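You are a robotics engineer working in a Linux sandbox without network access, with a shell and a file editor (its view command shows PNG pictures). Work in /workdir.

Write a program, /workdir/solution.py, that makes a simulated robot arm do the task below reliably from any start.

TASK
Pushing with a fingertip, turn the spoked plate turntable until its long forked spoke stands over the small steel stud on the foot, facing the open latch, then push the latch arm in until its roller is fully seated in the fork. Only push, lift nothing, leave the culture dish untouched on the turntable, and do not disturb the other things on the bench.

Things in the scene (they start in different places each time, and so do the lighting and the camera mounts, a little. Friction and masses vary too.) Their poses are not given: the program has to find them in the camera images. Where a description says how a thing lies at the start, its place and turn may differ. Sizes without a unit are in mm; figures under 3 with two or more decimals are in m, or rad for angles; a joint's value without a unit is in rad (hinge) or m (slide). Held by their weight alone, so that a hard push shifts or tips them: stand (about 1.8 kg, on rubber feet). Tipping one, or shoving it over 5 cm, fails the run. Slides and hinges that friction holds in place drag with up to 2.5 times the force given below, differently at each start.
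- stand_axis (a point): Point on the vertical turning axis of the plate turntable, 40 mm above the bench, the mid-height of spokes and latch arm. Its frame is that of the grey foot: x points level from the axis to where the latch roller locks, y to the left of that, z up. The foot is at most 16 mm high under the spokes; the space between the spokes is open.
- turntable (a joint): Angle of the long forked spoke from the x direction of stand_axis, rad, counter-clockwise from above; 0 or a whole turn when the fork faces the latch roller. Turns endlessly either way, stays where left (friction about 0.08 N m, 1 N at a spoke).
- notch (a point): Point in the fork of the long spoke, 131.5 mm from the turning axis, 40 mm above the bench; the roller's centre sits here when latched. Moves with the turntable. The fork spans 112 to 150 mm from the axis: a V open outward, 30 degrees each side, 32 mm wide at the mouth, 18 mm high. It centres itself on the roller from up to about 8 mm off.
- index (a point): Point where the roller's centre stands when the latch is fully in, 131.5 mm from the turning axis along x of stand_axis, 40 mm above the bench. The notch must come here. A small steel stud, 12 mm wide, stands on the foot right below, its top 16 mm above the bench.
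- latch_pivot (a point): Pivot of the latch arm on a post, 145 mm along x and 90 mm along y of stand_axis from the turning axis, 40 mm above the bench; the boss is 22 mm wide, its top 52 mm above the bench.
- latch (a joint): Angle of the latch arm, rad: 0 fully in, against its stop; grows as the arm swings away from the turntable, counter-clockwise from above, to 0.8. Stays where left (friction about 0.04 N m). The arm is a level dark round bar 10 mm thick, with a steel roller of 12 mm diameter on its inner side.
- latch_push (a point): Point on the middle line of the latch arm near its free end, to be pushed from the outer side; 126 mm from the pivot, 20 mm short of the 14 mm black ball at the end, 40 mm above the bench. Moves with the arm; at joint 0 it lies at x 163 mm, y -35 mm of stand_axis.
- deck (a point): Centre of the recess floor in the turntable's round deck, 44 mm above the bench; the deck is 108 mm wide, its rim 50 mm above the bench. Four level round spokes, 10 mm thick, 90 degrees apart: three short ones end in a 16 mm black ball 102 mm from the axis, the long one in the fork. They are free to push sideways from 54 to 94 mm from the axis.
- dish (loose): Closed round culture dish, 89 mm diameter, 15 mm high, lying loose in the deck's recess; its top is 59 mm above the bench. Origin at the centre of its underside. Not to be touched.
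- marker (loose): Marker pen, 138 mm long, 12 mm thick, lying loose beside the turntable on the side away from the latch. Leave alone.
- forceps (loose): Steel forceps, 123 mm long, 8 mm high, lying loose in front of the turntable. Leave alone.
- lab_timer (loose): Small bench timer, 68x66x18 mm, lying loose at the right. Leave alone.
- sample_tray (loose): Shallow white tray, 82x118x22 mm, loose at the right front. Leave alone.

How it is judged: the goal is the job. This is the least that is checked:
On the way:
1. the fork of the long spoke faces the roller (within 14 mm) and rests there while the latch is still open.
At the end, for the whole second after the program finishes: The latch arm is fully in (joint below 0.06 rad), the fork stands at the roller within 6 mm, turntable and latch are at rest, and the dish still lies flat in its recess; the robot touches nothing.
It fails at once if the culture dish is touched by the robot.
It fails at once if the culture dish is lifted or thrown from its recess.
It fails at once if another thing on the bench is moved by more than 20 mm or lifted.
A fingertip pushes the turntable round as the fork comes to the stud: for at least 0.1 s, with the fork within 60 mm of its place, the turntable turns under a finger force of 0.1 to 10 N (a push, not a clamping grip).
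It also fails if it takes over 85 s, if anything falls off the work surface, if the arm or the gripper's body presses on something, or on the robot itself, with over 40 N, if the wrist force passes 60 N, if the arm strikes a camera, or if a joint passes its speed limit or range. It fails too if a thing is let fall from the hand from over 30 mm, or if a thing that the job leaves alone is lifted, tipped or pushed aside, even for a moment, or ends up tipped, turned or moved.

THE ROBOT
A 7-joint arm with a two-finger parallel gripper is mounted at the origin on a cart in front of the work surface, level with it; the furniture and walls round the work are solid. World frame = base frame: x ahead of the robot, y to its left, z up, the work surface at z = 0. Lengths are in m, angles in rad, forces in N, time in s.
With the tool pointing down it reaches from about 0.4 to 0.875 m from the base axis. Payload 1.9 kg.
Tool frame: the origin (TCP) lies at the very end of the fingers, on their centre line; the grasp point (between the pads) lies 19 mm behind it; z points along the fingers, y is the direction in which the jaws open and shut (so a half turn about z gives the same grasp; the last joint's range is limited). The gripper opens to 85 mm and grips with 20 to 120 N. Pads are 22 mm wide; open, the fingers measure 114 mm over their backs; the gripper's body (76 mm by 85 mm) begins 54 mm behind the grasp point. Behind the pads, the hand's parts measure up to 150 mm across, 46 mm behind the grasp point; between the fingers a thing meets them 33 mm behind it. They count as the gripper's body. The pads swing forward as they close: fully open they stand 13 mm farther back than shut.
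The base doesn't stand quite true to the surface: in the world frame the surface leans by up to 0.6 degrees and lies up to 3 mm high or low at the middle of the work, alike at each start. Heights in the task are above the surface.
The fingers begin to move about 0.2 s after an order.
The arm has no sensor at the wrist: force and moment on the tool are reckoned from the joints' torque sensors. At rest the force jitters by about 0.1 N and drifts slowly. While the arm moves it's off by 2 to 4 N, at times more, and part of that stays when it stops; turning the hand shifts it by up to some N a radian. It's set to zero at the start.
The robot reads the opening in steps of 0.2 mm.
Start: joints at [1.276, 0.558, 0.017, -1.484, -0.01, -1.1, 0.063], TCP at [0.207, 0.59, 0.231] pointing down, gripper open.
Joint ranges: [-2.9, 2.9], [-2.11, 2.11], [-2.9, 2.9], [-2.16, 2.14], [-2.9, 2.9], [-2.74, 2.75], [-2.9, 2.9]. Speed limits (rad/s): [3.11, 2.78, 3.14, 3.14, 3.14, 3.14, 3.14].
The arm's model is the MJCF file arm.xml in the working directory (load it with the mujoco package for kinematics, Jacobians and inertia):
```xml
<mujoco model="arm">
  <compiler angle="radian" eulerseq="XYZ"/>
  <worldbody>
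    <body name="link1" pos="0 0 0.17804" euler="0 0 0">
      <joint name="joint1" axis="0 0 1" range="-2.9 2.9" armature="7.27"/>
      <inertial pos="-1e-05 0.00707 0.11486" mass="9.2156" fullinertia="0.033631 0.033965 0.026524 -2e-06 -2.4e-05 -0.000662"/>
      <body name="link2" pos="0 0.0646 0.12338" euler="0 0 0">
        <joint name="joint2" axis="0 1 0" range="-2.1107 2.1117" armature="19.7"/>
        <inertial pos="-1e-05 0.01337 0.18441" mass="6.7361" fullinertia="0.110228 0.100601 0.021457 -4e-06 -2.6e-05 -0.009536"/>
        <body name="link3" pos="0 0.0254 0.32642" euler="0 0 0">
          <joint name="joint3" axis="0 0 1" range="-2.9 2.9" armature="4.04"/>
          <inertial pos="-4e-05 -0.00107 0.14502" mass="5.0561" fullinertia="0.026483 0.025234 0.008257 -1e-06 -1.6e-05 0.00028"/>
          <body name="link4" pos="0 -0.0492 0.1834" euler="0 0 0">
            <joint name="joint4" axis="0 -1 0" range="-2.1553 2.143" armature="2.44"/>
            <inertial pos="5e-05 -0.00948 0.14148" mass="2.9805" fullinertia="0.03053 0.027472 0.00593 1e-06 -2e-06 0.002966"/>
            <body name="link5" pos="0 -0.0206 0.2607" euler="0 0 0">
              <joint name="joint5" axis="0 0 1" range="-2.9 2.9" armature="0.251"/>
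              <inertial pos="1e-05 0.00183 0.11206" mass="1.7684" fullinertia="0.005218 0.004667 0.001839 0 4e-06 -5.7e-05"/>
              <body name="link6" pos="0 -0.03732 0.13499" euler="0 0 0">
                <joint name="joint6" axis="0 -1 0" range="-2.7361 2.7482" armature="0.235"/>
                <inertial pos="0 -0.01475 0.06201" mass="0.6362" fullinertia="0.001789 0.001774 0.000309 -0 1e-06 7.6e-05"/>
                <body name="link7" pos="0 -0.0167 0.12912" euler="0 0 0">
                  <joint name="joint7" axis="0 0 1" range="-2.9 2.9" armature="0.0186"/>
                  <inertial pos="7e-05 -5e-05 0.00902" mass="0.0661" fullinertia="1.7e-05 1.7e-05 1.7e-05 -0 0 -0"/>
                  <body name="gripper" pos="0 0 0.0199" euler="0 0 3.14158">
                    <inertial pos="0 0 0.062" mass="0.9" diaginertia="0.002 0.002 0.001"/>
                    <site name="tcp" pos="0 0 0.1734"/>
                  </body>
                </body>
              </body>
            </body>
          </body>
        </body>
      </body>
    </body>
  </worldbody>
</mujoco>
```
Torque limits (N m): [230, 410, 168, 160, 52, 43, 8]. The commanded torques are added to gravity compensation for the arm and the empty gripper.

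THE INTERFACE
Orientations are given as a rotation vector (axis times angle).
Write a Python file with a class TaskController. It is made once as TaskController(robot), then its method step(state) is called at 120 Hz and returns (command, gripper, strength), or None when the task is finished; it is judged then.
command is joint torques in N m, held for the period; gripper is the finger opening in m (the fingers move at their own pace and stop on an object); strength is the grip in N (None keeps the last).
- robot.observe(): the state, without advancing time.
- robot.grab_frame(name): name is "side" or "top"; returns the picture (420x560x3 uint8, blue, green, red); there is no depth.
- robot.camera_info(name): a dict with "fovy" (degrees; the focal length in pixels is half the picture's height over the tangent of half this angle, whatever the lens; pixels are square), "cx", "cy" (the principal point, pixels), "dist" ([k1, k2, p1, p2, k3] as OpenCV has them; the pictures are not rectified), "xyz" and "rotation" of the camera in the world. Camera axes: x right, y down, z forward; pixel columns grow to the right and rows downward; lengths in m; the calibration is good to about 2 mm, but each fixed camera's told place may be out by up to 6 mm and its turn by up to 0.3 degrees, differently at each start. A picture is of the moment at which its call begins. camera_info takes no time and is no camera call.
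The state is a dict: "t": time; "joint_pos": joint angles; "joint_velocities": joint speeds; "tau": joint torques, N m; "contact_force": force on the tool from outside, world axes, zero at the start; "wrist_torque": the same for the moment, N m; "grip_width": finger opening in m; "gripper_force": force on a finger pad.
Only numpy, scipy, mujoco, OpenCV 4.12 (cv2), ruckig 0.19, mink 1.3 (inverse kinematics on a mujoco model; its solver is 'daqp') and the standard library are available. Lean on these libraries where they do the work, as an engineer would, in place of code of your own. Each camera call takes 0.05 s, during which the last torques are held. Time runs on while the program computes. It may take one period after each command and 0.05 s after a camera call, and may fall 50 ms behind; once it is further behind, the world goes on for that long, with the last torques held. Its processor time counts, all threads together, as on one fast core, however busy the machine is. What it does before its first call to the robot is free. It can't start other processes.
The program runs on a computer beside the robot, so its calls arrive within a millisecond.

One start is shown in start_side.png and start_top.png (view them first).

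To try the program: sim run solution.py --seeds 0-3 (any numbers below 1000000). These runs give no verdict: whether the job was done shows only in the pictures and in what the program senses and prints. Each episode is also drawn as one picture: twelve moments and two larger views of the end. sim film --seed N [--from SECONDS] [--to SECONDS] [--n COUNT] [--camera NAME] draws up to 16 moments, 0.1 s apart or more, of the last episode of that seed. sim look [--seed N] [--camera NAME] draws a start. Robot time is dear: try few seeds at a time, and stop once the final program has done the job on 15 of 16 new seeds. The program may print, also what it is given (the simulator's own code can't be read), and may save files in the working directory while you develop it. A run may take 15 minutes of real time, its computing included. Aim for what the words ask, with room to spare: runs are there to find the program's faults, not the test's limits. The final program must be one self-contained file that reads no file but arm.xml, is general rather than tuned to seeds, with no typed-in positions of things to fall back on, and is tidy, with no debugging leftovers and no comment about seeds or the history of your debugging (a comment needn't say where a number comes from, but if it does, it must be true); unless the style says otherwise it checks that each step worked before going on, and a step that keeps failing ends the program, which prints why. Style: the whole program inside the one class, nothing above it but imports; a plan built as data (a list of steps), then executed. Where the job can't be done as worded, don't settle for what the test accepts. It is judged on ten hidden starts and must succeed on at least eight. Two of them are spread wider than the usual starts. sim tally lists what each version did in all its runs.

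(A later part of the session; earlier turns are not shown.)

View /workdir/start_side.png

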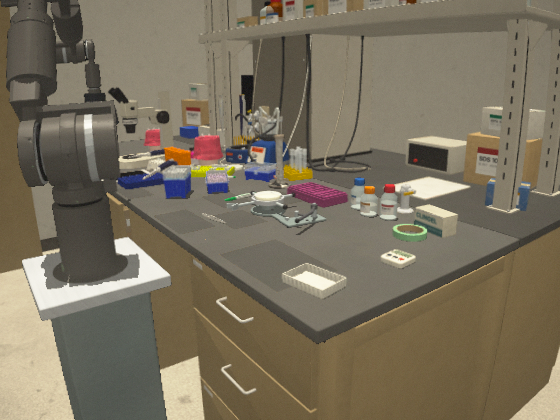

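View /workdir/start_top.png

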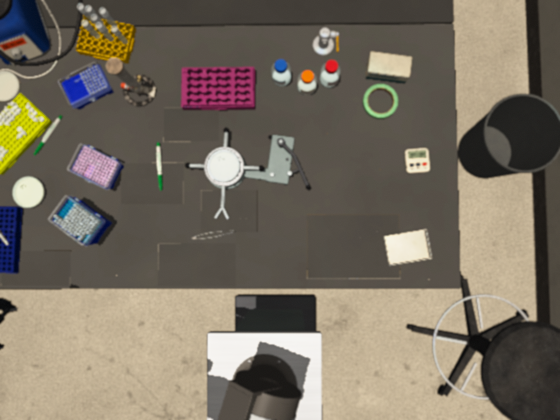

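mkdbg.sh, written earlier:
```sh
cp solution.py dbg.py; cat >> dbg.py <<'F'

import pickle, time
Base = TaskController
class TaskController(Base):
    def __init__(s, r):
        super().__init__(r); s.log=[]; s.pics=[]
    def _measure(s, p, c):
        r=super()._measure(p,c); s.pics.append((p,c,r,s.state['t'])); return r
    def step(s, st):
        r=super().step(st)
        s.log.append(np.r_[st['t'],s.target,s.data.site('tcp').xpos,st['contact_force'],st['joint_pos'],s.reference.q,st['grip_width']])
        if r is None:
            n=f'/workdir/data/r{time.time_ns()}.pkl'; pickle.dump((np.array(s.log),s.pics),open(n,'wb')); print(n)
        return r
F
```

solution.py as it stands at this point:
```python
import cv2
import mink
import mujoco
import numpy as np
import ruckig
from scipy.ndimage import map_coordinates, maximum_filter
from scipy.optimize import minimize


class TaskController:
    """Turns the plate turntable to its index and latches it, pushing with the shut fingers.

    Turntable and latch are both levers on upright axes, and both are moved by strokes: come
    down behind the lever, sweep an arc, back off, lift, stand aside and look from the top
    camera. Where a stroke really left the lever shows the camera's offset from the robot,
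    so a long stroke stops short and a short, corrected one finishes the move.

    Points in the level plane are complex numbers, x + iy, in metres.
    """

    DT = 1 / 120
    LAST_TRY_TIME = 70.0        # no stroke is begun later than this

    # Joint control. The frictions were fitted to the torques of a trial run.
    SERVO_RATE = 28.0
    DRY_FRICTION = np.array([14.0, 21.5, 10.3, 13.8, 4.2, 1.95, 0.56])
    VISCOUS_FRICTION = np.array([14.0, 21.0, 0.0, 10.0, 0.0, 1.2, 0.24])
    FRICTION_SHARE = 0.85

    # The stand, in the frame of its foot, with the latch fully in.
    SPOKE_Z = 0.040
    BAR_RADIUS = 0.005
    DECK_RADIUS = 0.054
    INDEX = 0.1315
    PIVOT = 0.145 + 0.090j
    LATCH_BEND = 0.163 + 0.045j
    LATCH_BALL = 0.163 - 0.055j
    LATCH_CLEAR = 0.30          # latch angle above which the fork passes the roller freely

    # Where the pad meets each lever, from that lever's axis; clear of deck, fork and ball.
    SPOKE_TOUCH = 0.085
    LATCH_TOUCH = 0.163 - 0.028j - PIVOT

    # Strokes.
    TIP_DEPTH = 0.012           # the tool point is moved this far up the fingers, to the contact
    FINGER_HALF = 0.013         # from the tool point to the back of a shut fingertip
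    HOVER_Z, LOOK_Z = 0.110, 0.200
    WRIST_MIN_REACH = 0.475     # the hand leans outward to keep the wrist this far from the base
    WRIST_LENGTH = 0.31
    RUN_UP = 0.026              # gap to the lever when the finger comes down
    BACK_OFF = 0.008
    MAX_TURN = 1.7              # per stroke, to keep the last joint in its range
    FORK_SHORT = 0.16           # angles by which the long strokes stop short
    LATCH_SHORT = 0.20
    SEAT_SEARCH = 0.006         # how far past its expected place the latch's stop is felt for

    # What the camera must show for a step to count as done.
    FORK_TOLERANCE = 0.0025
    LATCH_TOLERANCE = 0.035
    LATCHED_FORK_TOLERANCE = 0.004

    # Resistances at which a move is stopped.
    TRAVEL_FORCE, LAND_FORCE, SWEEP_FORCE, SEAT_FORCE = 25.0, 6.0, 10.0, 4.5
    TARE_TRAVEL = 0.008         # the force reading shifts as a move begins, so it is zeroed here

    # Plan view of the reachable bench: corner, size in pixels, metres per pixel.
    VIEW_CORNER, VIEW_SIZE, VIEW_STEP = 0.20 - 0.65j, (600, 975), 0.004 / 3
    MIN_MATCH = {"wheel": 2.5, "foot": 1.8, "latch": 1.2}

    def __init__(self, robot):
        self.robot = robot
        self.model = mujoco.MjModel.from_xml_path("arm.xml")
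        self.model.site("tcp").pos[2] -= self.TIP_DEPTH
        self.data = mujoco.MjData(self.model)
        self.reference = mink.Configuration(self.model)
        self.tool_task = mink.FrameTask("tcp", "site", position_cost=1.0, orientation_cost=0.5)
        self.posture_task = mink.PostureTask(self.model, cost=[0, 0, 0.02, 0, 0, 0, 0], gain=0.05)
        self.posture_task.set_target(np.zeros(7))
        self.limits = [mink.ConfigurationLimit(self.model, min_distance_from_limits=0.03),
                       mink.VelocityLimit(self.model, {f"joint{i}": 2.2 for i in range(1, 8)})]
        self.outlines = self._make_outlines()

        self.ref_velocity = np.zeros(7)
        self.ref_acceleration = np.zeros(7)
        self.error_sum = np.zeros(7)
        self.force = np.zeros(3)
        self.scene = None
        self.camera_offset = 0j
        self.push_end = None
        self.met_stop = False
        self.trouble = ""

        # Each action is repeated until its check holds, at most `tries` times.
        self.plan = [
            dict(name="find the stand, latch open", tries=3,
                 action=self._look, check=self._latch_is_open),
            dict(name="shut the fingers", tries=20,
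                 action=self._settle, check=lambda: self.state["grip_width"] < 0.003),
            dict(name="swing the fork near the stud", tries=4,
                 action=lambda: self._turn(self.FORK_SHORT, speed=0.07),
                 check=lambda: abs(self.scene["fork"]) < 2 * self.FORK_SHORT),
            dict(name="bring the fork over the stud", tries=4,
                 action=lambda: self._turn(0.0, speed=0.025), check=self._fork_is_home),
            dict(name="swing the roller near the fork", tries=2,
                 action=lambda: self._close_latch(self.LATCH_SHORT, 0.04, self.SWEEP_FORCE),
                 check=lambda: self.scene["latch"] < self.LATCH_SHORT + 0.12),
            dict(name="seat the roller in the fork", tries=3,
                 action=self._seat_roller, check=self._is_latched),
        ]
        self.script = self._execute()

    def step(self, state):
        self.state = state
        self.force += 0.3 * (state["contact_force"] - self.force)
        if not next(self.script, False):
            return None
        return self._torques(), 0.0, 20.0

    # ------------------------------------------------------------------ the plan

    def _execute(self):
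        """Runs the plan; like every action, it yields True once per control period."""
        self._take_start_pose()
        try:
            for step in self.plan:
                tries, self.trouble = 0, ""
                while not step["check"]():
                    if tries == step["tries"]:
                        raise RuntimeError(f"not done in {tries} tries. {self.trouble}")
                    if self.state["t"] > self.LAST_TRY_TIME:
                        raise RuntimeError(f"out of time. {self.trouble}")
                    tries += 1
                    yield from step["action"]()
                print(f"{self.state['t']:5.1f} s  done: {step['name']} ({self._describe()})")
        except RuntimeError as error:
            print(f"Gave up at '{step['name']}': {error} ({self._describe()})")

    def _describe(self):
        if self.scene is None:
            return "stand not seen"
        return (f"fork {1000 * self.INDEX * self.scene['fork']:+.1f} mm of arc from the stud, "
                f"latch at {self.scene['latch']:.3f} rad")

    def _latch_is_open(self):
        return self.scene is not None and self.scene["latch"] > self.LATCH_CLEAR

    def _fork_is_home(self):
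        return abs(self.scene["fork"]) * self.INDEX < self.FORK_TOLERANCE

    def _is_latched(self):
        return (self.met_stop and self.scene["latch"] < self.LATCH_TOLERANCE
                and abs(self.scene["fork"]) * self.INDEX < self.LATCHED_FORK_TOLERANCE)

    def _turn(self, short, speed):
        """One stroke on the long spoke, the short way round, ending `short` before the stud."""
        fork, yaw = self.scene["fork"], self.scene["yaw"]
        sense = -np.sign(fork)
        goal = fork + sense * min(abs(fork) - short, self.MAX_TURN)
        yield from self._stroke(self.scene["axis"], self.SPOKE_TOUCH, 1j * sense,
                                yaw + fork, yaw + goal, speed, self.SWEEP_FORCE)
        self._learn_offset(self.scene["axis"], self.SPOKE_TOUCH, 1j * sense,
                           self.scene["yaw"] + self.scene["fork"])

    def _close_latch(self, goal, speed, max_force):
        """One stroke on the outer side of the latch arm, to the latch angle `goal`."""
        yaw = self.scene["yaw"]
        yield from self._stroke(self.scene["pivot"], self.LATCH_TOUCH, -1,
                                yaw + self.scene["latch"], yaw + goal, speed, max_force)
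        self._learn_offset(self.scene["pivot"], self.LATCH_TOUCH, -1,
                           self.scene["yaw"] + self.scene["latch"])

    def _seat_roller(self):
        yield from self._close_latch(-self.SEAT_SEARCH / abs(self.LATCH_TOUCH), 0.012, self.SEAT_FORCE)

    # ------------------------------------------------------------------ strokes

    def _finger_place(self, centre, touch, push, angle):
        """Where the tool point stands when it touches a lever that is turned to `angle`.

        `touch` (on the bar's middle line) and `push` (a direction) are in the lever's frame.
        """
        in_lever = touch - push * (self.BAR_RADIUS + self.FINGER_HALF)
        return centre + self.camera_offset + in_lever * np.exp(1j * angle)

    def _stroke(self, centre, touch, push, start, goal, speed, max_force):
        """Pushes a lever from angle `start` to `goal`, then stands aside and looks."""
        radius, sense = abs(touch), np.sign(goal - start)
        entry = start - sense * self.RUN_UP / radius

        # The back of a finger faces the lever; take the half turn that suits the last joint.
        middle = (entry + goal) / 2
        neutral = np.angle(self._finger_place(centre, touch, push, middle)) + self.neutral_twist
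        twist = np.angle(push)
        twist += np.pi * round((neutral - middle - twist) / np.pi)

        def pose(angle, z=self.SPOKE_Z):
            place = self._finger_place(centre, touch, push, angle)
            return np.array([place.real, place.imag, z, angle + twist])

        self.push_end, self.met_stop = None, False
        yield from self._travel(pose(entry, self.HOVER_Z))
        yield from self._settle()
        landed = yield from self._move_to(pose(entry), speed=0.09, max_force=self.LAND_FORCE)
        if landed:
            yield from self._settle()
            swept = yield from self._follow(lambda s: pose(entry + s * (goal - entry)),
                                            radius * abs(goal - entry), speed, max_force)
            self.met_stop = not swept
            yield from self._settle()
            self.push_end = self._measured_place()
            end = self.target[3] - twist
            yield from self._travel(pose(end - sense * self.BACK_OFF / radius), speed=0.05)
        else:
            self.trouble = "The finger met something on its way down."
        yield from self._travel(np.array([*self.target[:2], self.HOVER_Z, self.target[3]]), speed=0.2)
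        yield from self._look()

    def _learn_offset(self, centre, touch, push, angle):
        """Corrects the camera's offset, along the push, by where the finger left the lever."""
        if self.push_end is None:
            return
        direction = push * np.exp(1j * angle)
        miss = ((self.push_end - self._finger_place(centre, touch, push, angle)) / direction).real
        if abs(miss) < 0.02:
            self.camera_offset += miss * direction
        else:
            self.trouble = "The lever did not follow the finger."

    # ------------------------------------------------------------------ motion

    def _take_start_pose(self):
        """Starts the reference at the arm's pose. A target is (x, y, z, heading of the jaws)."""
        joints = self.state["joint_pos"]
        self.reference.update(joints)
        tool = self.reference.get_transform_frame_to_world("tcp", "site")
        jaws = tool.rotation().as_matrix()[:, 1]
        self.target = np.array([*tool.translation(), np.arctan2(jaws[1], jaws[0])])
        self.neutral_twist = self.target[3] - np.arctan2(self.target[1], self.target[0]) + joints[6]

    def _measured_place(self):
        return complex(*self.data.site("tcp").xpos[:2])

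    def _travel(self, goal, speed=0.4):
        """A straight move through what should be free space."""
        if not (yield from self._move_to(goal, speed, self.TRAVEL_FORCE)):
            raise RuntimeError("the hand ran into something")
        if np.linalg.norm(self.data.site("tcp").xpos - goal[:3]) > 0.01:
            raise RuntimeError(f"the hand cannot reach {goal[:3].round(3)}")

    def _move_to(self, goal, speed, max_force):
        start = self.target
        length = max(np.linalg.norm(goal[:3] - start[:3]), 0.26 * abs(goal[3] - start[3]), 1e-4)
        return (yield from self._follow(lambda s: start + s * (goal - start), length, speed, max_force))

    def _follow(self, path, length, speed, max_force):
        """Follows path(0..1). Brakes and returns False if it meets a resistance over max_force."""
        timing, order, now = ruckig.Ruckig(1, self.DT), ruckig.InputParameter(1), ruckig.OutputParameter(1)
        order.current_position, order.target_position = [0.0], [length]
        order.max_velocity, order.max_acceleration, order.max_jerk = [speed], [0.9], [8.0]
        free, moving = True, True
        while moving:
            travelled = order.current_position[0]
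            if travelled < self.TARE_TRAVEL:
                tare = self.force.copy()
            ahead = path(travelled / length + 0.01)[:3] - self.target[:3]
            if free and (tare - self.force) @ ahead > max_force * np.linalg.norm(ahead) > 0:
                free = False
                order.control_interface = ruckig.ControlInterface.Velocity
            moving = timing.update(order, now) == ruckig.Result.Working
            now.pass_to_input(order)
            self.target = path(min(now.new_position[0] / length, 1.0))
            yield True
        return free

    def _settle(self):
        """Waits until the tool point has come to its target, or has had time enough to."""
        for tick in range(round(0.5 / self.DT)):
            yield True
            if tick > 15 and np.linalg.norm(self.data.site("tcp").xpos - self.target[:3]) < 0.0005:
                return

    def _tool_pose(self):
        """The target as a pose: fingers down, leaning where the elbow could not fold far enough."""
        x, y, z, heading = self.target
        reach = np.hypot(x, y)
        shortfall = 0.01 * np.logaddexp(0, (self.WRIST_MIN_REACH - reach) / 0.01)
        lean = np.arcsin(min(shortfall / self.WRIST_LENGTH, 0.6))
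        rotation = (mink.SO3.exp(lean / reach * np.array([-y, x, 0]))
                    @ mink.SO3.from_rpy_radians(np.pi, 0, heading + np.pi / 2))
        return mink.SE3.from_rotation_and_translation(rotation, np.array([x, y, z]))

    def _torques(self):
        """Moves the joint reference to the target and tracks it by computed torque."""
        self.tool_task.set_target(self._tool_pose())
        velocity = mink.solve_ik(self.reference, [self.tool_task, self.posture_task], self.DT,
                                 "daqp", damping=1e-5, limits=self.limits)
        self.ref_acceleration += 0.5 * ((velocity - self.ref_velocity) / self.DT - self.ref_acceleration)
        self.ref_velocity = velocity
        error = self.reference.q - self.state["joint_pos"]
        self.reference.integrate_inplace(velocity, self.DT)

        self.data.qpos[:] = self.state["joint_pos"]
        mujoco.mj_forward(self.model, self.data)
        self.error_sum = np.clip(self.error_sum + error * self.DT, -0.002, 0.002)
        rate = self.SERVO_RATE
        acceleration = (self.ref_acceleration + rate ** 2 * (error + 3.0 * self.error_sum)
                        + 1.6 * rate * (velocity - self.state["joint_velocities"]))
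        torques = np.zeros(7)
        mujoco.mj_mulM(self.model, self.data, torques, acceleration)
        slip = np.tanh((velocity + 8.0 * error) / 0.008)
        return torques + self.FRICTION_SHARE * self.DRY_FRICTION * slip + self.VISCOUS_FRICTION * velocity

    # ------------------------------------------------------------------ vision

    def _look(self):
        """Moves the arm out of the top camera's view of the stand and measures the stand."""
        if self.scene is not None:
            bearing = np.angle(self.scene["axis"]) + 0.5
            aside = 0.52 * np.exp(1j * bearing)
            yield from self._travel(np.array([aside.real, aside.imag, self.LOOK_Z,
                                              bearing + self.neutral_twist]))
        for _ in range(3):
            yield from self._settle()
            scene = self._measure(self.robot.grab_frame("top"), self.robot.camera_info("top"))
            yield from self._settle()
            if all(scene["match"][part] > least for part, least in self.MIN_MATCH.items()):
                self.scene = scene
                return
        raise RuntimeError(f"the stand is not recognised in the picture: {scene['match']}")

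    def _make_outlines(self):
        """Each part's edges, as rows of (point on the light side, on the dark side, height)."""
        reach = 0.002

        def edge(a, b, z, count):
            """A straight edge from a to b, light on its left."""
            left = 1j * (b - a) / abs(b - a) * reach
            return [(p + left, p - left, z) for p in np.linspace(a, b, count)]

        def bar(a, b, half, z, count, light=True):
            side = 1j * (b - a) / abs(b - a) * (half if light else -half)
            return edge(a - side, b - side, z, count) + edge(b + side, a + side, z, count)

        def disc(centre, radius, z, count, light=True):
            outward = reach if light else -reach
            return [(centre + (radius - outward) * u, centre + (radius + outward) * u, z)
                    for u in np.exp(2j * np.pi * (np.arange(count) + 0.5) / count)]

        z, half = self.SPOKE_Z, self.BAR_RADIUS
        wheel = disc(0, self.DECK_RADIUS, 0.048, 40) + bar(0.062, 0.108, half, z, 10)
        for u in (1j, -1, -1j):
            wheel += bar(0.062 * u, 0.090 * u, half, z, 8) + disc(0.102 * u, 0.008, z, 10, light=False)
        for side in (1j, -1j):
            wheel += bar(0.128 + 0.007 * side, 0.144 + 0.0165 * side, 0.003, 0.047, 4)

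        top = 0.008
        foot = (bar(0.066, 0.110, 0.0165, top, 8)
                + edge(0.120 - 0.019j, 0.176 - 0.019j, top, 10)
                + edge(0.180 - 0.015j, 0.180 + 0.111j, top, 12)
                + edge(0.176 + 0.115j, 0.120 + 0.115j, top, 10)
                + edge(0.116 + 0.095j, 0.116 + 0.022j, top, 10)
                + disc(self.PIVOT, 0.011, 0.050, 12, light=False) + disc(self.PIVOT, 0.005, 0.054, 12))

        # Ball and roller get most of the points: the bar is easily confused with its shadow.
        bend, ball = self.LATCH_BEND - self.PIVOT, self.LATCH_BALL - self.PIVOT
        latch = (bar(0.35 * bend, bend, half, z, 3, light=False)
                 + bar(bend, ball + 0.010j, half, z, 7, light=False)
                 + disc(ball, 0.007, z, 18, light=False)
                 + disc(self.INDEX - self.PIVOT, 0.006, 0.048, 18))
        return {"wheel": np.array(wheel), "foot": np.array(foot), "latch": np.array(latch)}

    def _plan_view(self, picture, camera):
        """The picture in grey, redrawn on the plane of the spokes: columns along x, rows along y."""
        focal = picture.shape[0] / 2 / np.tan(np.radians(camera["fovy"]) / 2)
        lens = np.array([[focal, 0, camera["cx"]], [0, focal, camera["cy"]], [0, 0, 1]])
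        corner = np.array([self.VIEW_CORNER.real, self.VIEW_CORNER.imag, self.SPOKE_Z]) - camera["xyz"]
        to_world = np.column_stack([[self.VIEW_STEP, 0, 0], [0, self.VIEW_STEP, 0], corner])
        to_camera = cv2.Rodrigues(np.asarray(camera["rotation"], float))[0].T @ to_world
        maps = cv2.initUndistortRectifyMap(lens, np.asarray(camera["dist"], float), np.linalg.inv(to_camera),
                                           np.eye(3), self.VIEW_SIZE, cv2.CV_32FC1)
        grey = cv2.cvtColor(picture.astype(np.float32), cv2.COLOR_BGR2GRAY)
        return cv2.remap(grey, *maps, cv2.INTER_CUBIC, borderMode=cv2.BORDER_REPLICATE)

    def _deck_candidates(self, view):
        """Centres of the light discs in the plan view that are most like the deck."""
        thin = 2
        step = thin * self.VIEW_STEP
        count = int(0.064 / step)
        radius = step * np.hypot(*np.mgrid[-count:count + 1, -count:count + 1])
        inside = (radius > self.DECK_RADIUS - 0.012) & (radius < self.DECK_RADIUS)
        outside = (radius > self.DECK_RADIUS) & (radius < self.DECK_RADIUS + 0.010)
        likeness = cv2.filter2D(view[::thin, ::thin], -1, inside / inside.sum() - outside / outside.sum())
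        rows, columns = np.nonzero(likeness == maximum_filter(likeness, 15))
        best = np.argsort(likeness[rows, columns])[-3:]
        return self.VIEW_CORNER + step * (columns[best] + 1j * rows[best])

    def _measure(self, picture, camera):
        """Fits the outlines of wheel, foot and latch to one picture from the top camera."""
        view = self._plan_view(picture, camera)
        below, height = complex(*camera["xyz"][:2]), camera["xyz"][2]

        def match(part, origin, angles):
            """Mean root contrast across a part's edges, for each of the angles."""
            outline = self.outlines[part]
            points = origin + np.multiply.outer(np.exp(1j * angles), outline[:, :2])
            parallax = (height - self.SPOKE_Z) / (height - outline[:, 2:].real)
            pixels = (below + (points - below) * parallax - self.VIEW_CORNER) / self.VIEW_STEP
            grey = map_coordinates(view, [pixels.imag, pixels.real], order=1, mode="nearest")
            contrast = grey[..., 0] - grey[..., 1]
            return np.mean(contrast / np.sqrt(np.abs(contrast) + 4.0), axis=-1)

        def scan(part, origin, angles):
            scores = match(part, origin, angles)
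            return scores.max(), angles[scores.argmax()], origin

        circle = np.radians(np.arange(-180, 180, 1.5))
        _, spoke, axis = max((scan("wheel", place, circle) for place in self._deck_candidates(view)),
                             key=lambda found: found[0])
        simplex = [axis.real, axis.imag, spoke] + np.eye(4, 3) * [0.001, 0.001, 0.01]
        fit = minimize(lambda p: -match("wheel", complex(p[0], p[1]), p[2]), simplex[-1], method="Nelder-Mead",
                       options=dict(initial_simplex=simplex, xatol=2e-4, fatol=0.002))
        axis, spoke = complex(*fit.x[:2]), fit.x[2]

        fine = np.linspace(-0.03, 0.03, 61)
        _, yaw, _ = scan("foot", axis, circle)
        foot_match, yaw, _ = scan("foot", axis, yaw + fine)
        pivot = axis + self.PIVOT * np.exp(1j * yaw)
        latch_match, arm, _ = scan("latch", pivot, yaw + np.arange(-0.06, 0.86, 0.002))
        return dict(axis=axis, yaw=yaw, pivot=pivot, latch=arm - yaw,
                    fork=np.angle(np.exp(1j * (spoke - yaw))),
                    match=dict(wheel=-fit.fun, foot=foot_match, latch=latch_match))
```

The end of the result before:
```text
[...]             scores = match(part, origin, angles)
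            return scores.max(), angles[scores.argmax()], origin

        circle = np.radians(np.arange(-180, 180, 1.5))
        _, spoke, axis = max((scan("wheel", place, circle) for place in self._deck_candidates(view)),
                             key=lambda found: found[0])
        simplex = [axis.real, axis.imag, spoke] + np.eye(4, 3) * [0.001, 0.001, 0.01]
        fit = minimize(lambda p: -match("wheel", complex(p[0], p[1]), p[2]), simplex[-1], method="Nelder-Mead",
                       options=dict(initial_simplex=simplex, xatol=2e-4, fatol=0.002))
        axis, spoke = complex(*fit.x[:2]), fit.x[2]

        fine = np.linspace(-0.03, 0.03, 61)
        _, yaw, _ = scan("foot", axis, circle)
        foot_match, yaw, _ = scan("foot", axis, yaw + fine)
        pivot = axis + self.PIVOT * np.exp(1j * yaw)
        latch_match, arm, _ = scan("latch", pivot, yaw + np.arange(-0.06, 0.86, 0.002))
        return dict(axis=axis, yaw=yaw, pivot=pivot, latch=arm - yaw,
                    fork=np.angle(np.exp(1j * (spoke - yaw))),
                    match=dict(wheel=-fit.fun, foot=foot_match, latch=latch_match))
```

```bash
cd /workdir; sed -i 's|# Joint control. The frictions were fitted to the torques of a trial run.|# Joint control: bandwidth (rad/s) and the friction to make up for (N m, N m s/rad).|' solution.py; sim run solution.py --seeds 2000-2003
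```

```text
seed 2000: ran (47.39 s)
  peaks (forces smoothed over 0.04 s; joint_speed as a share of its limit): {'wrist_N': 6.15, 'joint_speed': 0.47}
  printed:
      0.6 s  done: find the stand, latch open (fork -370.5 mm of arc from the stud, latch at 0.562 rad)
      1.0 s  done: shut the fingers (fork -370.5 mm of arc from the stud, latch at 0.562 rad)
     18.8 s  done: swing the fork near the stud (fork -15.3 mm of arc from the stud, latch at 0.572 rad)
     26.8 s  done: bring the fork over the stud (fork -0.0 mm of arc from the stud, latch at 0.574 rad)
     35.6 s  done: swing the roller near the fork (fork -0.0 mm of arc from the stud, latch at 0.184 rad)
     46.1 s  done: seat the roller in the fork (fork +0.7 mm of arc from the stud, latch at 0.014 rad)
seed 2001: ran (49.23 s)
  peaks (forces smoothed over 0.04 s; joint_speed as a share of its limit): {'wrist_N': 6.56, 'joint_speed': 0.54}
  printed:
      0.5 s  done: find the stand, latch open (fork -360.3 mm of arc from the stud, latch at 0.672 rad)
      1.0 s  done: shut the fingers (fork -360.3 mm of arc from the stud, latch at 0.672 rad)
     18.5 s  done: swing the fork near the stud (fork -13.9 mm of arc from the stud, latch at 0.682 rad)
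     27.5 s  done: bring the fork over the stud (fork +0.0 mm of arc from the stud, latch at 0.678 rad)
     37.0 s  done: swing the roller near the fork (fork -0.3 mm of arc from the stud, latch at 0.158 rad)
     47.9 s  done: seat the roller in the fork (fork -0.4 mm of arc from the stud, latch at 0.002 rad)
seed 2002: ran (38.62 s)
  peaks (forces smoothed over 0.04 s; joint_speed as a share of its limit): {'wrist_N': 6.9, 'joint_speed': 0.42}
  printed:
      0.5 s  done: find the stand, latch open (fork -175.4 mm of arc from the stud, latch at 0.514 rad)
      0.9 s  done: shut the fingers (fork -175.4 mm of arc from the stud, latch at 0.514 rad)
     10.4 s  done: swing the fork near the stud (fork -22.4 mm of arc from the stud, latch at 0.520 rad)
     18.7 s  done: bring the fork over the stud (fork +1.3 mm of arc from the stud, latch at 0.522 rad)
     26.9 s  done: swing the roller near the fork (fork +1.2 mm of arc from the stud, latch at 0.142 rad)
     37.3 s  done: seat the roller in the fork (fork +0.9 mm of arc from the stud, latch at 0.012 rad)
seed 2003: ran (40.35 s)
  peaks (forces smoothed over 0.04 s; joint_speed as a share of its limit): {'wrist_N': 7.32, 'joint_speed': 0.36}
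  printed:
      0.5 s  done: find the stand, latch open (fork +181.5 mm of arc from the stud, latch at 0.686 rad)
      0.8 s  done: shut the fingers (fork +181.5 mm of arc from the stud, latch at 0.686 rad)
     10.0 s  done: swing the fork near the stud (fork +14.6 mm of arc from the stud, latch at 0.686 rad)
     18.7 s  done: bring the fork over the stud (fork +0.9 mm of arc from the stud, latch at 0.690 rad)
     28.0 s  done: swing the roller near the fork (fork +0.6 mm of arc from the stud, latch at 0.176 rad)
     39.0 s  done: seat the roller in the fork (fork +0.4 mm of arc from the stud, latch at 0.004 rad)
seed 2000 drawn, picture: /workdir/pics/film_20_2000.png
seed 2001 drawn, picture: /workdir/pics/film_20_2001.png
seed 2002 drawn, picture: /workdir/pics/film_20_2002.png
seed 2003 drawn, picture: /workdir/pics/film_20_2003.png
4 run
```

```bash
cd /workdir; for r in 2004-2007 2008-2011 2012-2015; do sim run solution.py --seeds $r | grep -v -e "shut the" -e "swing the" -e printed -e drawn; done; sim tally solution.py
python - <<'E'
import cv2,glob,numpy as np
F=sorted(glob.glob('pics/film_*_20[01]?.png'),key=lambda f:f[-8:]);print(len(F))
I=[cv2.resize(cv2.imread(f)[675+70:675+320,130:470],None,fx=1.5,fy=1.5,interpolation=cv2.INTER_CUBIC) for f in F]
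cv2.imwrite('/tmp/m.png',np.vstack([np.hstack(I[i:i+4]) for i in range(0,16,4)]))
E
```

View /tmp/m.png

```text
seed 2004: ran (49.18 s)
  peaks (forces smoothed over 0.04 s; joint_speed as a share of its limit): {'wrist_N': 6.35, 'joint_speed': 0.33}
      0.5 s  done: find the stand, latch open (fork +365.9 mm of arc from the stud, latch at 0.560 rad)
     27.8 s  done: bring the fork over the stud (fork +1.0 mm of arc from the stud, latch at 0.570 rad)
     47.9 s  done: seat the roller in the fork (fork +0.6 mm of arc from the stud, latch at 0.014 rad)
seed 2005: ran (48.7 s)
  peaks (forces smoothed over 0.04 s; joint_speed as a share of its limit): {'wrist_N': 8.38, 'joint_speed': 0.55}
      0.5 s  done: find the stand, latch open (fork -287.8 mm of arc from the stud, latch at 0.502 rad)
     27.6 s  done: bring the fork over the stud (fork +0.8 mm of arc from the stud, latch at 0.510 rad)
     47.4 s  done: seat the roller in the fork (fork +0.5 mm of arc from the stud, latch at 0.006 rad)
seed 2006: ran (38.32 s)
  peaks (forces smoothed over 0.04 s; joint_speed as a share of its limit): {'wrist_N': 6.11, 'joint_speed': 0.44}
      0.5 s  done: find the stand, latch open (fork -142.5 mm of arc from the stud, latch at 0.538 rad)
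     17.6 s  done: bring the fork over the stud (fork -1.5 mm of arc from the stud, latch at 0.544 rad)
     37.0 s  done: seat the roller in the fork (fork +0.1 mm of arc from the stud, latch at 0.014 rad)
seed 2007: ran (39.72 s)
  peaks (forces smoothed over 0.04 s; joint_speed as a share of its limit): {'wrist_N': 5.95, 'joint_speed': 0.56}
      0.5 s  done: find the stand, latch open (fork -248.5 mm of arc from the stud, latch at 0.502 rad)
     18.5 s  done: bring the fork over the stud (fork +0.8 mm of arc from the stud, latch at 0.508 rad)
     38.4 s  done: seat the roller in the fork (fork +0.5 mm of arc from the stud, latch at 0.004 rad)
4 run
seed 2008: ran (49.51 s)
  peaks (forces smoothed over 0.04 s; joint_speed as a share of its limit): {'wrist_N': 7.4, 'joint_speed': 0.61}
      0.5 s  done: find the stand, latch open (fork +411.0 mm of arc from the stud, latch at 0.662 rad)
     28.3 s  done: bring the fork over the stud (fork +0.6 mm of arc from the stud, latch at 0.672 rad)
     48.2 s  done: seat the roller in the fork (fork +0.3 mm of arc from the stud, latch at 0.006 rad)
seed 2009: ran (39.67 s)
  peaks (forces smoothed over 0.04 s; joint_speed as a share of its limit): {'wrist_N': 6.82, 'joint_speed': 0.48}
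      0.5 s  done: find the stand, latch open (fork -220.1 mm of arc from the stud, latch at 0.622 rad)
     18.9 s  done: bring the fork over the stud (fork +0.0 mm of arc from the stud, latch at 0.628 rad)
     38.4 s  done: seat the roller in the fork (fork -0.0 mm of arc from the stud, latch at 0.012 rad)
seed 2010: ran (49.9 s)
  peaks (forces smoothed over 0.04 s; joint_speed as a share of its limit): {'wrist_N': 6.83, 'joint_speed': 0.33}
      0.5 s  done: find the stand, latch open (fork +391.5 mm of arc from the stud, latch at 0.584 rad)
     28.4 s  done: bring the fork over the stud (fork +0.4 mm of arc from the stud, latch at 0.594 rad)
     48.6 s  done: seat the roller in the fork (fork -0.2 mm of arc from the stud, latch at 0.010 rad)
seed 2011: ran (40.76 s)
  peaks (forces smoothed over 0.04 s; joint_speed as a share of its limit): {'wrist_N': 7.71, 'joint_speed': 0.61}
      0.5 s  done: find the stand, latch open (fork +212.8 mm of arc from the stud, latch at 0.502 rad)
     19.4 s  done: bring the fork over the stud (fork +1.4 mm of arc from the stud, latch at 0.510 rad)
     39.5 s  done: seat the roller in the fork (fork +0.9 mm of arc from the stud, latch at 0.010 rad)
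4 run
seed 2012: ran (47.78 s)
  peaks (forces smoothed over 0.04 s; joint_speed as a share of its limit): {'wrist_N': 5.37, 'joint_speed': 0.47}
      0.5 s  done: find the stand, latch open (fork -365.1 mm of arc from the stud, latch at 0.680 rad)
     26.0 s  done: bring the fork over the stud (fork -0.8 mm of arc from the stud, latch at 0.688 rad)
     46.5 s  done: seat the roller in the fork (fork +0.5 mm of arc from the stud, latch at 0.020 rad)
seed 2013: ran (40.46 s)
  peaks (forces smoothed over 0.04 s; joint_speed as a share of its limit): {'wrist_N': 8.08, 'joint_speed': 0.33}
      0.5 s  done: find the stand, latch open (fork +255.8 mm of arc from the stud, latch at 0.518 rad)
     18.8 s  done: bring the fork over the stud (fork +2.3 mm of arc from the stud, latch at 0.524 rad)
     39.2 s  done: seat the roller in the fork (fork +1.6 mm of arc from the stud, latch at -0.002 rad)
seed 2014: ran (48.01 s)
  peaks (forces smoothed over 0.04 s; joint_speed as a share of its limit): {'wrist_N': 6.04, 'joint_speed': 0.49}
      0.5 s  done: find the stand, latch open (fork -315.6 mm of arc from the stud, latch at 0.604 rad)
     25.9 s  done: bring the fork over the stud (fork -1.8 mm of arc from the stud, latch at 0.612 rad)
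     46.7 s  done: seat the roller in the fork (fork -0.1 mm of arc from the stud, latch at 0.012 rad)
seed 2015: ran (49.57 s)
  peaks (forces smoothed over 0.04 s; joint_speed as a share of its limit): {'wrist_N': 6.04, 'joint_speed': 0.33}
      0.5 s  done: find the stand, latch open (fork +327.8 mm of arc from the stud, latch at 0.630 rad)
     28.0 s  done: bring the fork over the stud (fork +1.7 mm of arc from the stud, latch at 0.636 rad)
     48.3 s  done: seat the roller in the fork (fork +1.6 mm of arc from the stud, latch at 0.004 rad)
4 run
version 1, probe.py: 8 runs, on seeds 0-7; peak wrist force 0 N, highest fall 0 mm, largest shift of a thing to be left alone 0 mm
version 2, dbg.py: 1 runs, on seeds 1; peak wrist force 6 N, highest fall 0 mm, largest shift of a thing to be left alone 0 mm
version 3, dbg.py: 3 runs, on seeds 2-4; peak wrist force 10 N, highest fall 0 mm, largest shift of a thing to be left alone 0 mm
version 4, dbg.py: 4 runs, on seeds 106,116,121,135; peak wrist force 8 N, highest fall 0 mm, largest shift of a thing to be left alone 0 mm
version 5, solution.py as it stands: 16 runs, on seeds 2000-2015; peak wrist force 8 N, highest fall 0 mm, largest shift of a thing to be left alone 0 mm
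16
```

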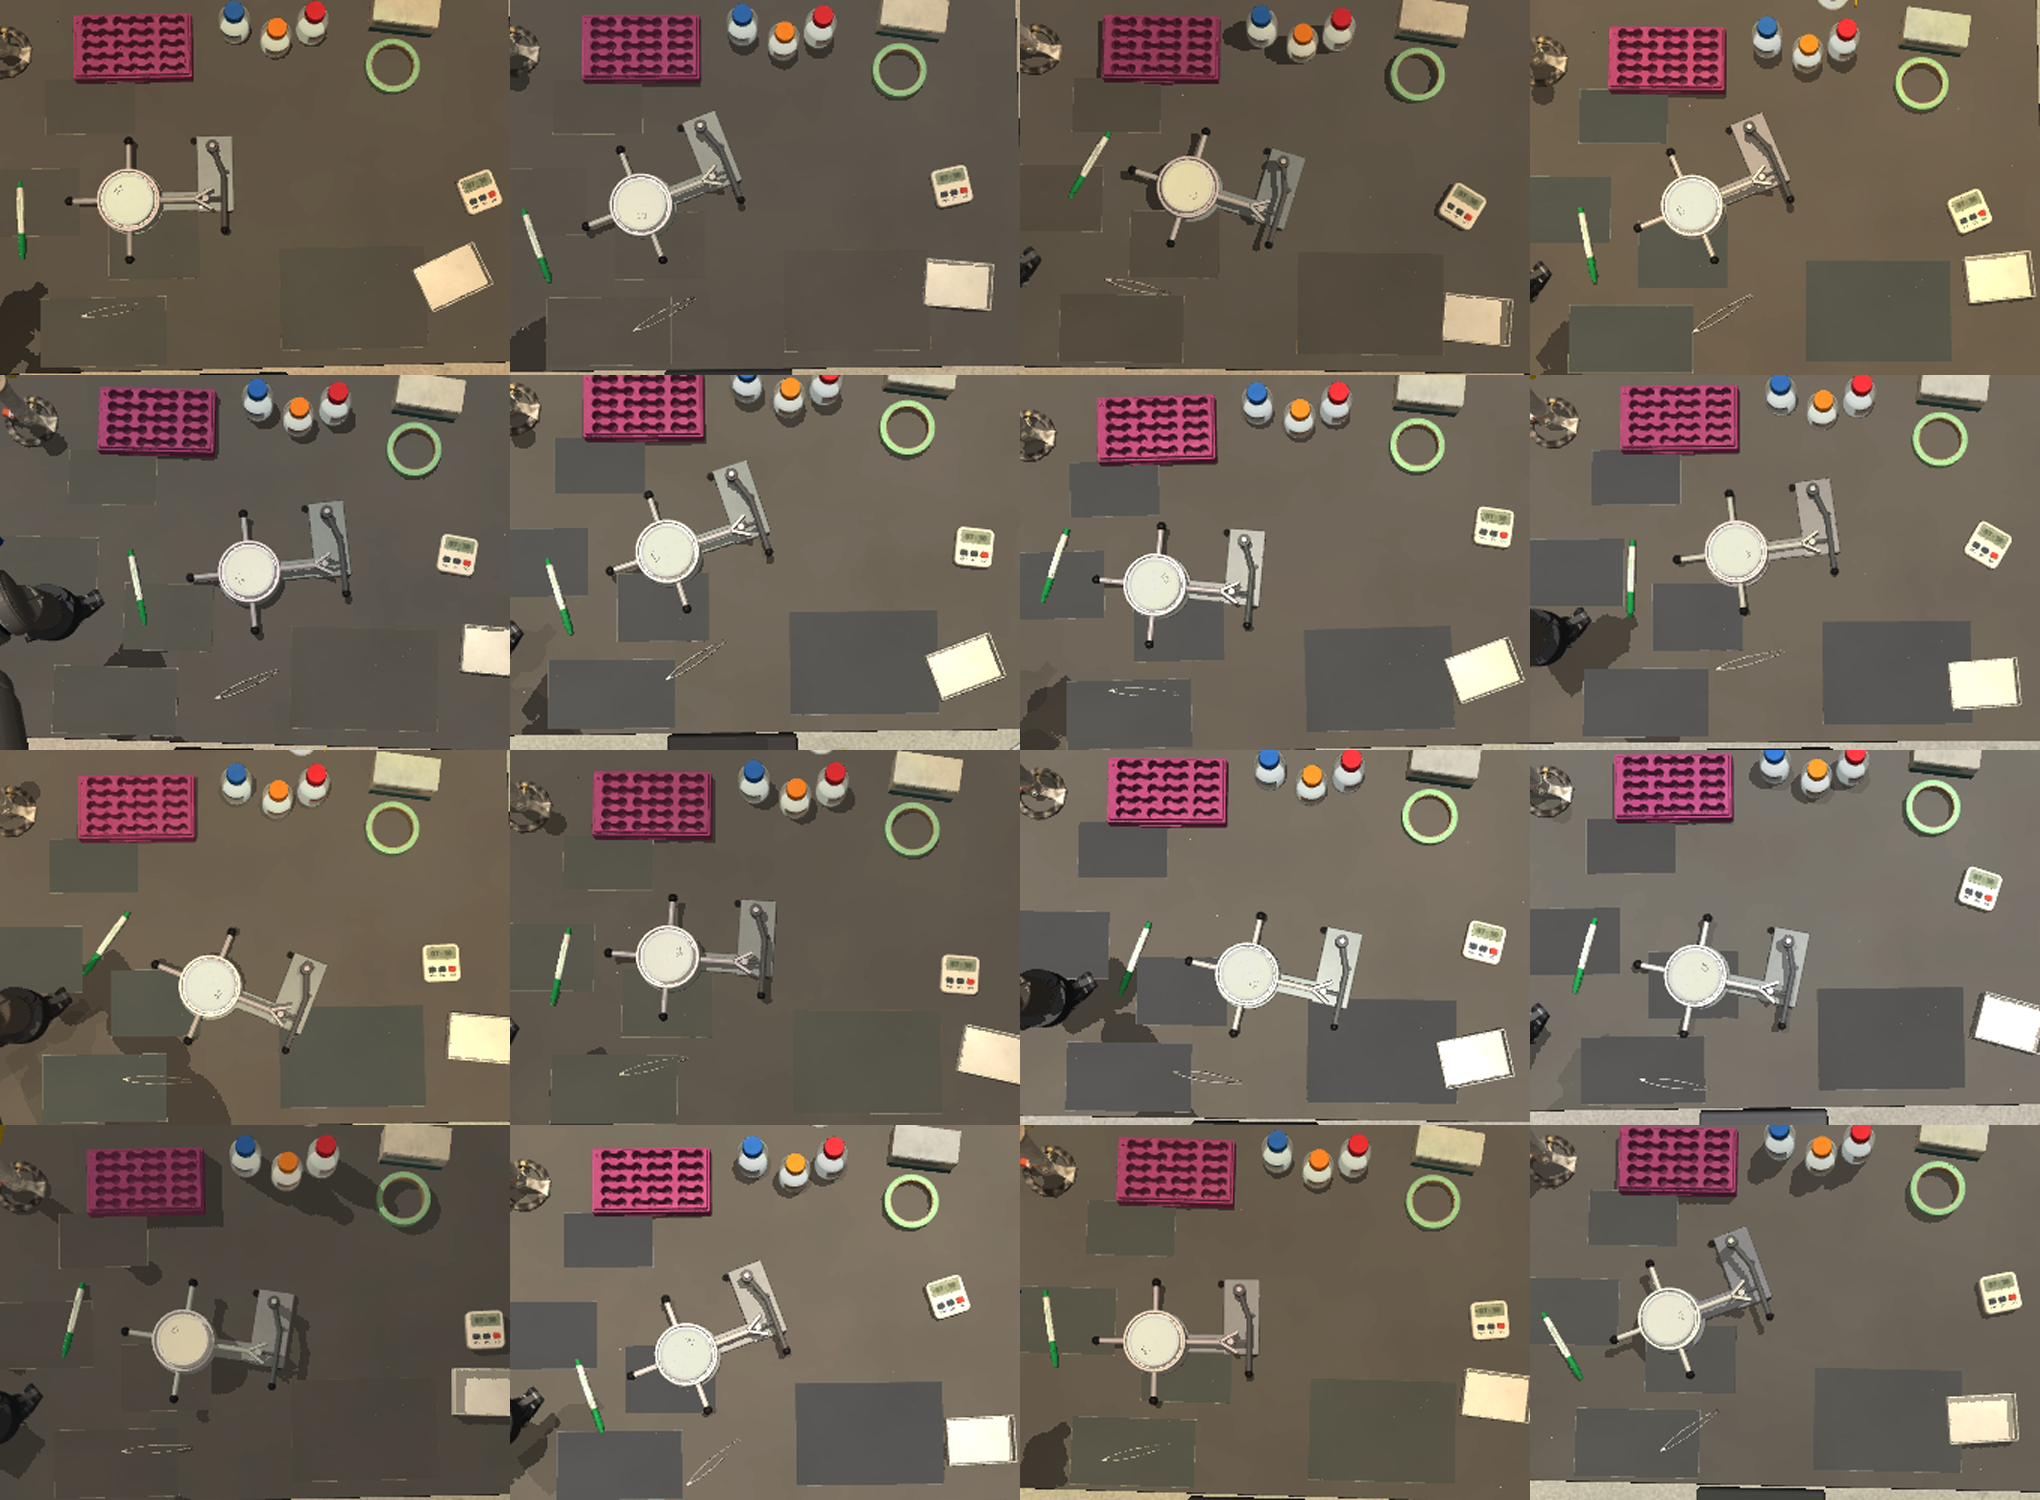

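```bash
cd /workdir; rm -rf dbg.py probe.py mkdbg.sh data __pycache__; ls; sim tally solution.py | tail -1
```

```text
arm.xml
pics
solution.py
start_side.png
start_top.png
version 5, solution.py as it stands: 16 runs, on seeds 2000-2015; peak wrist force 8 N, highest fall 0 mm, largest shift of a thing to be left alone 0 mm
```

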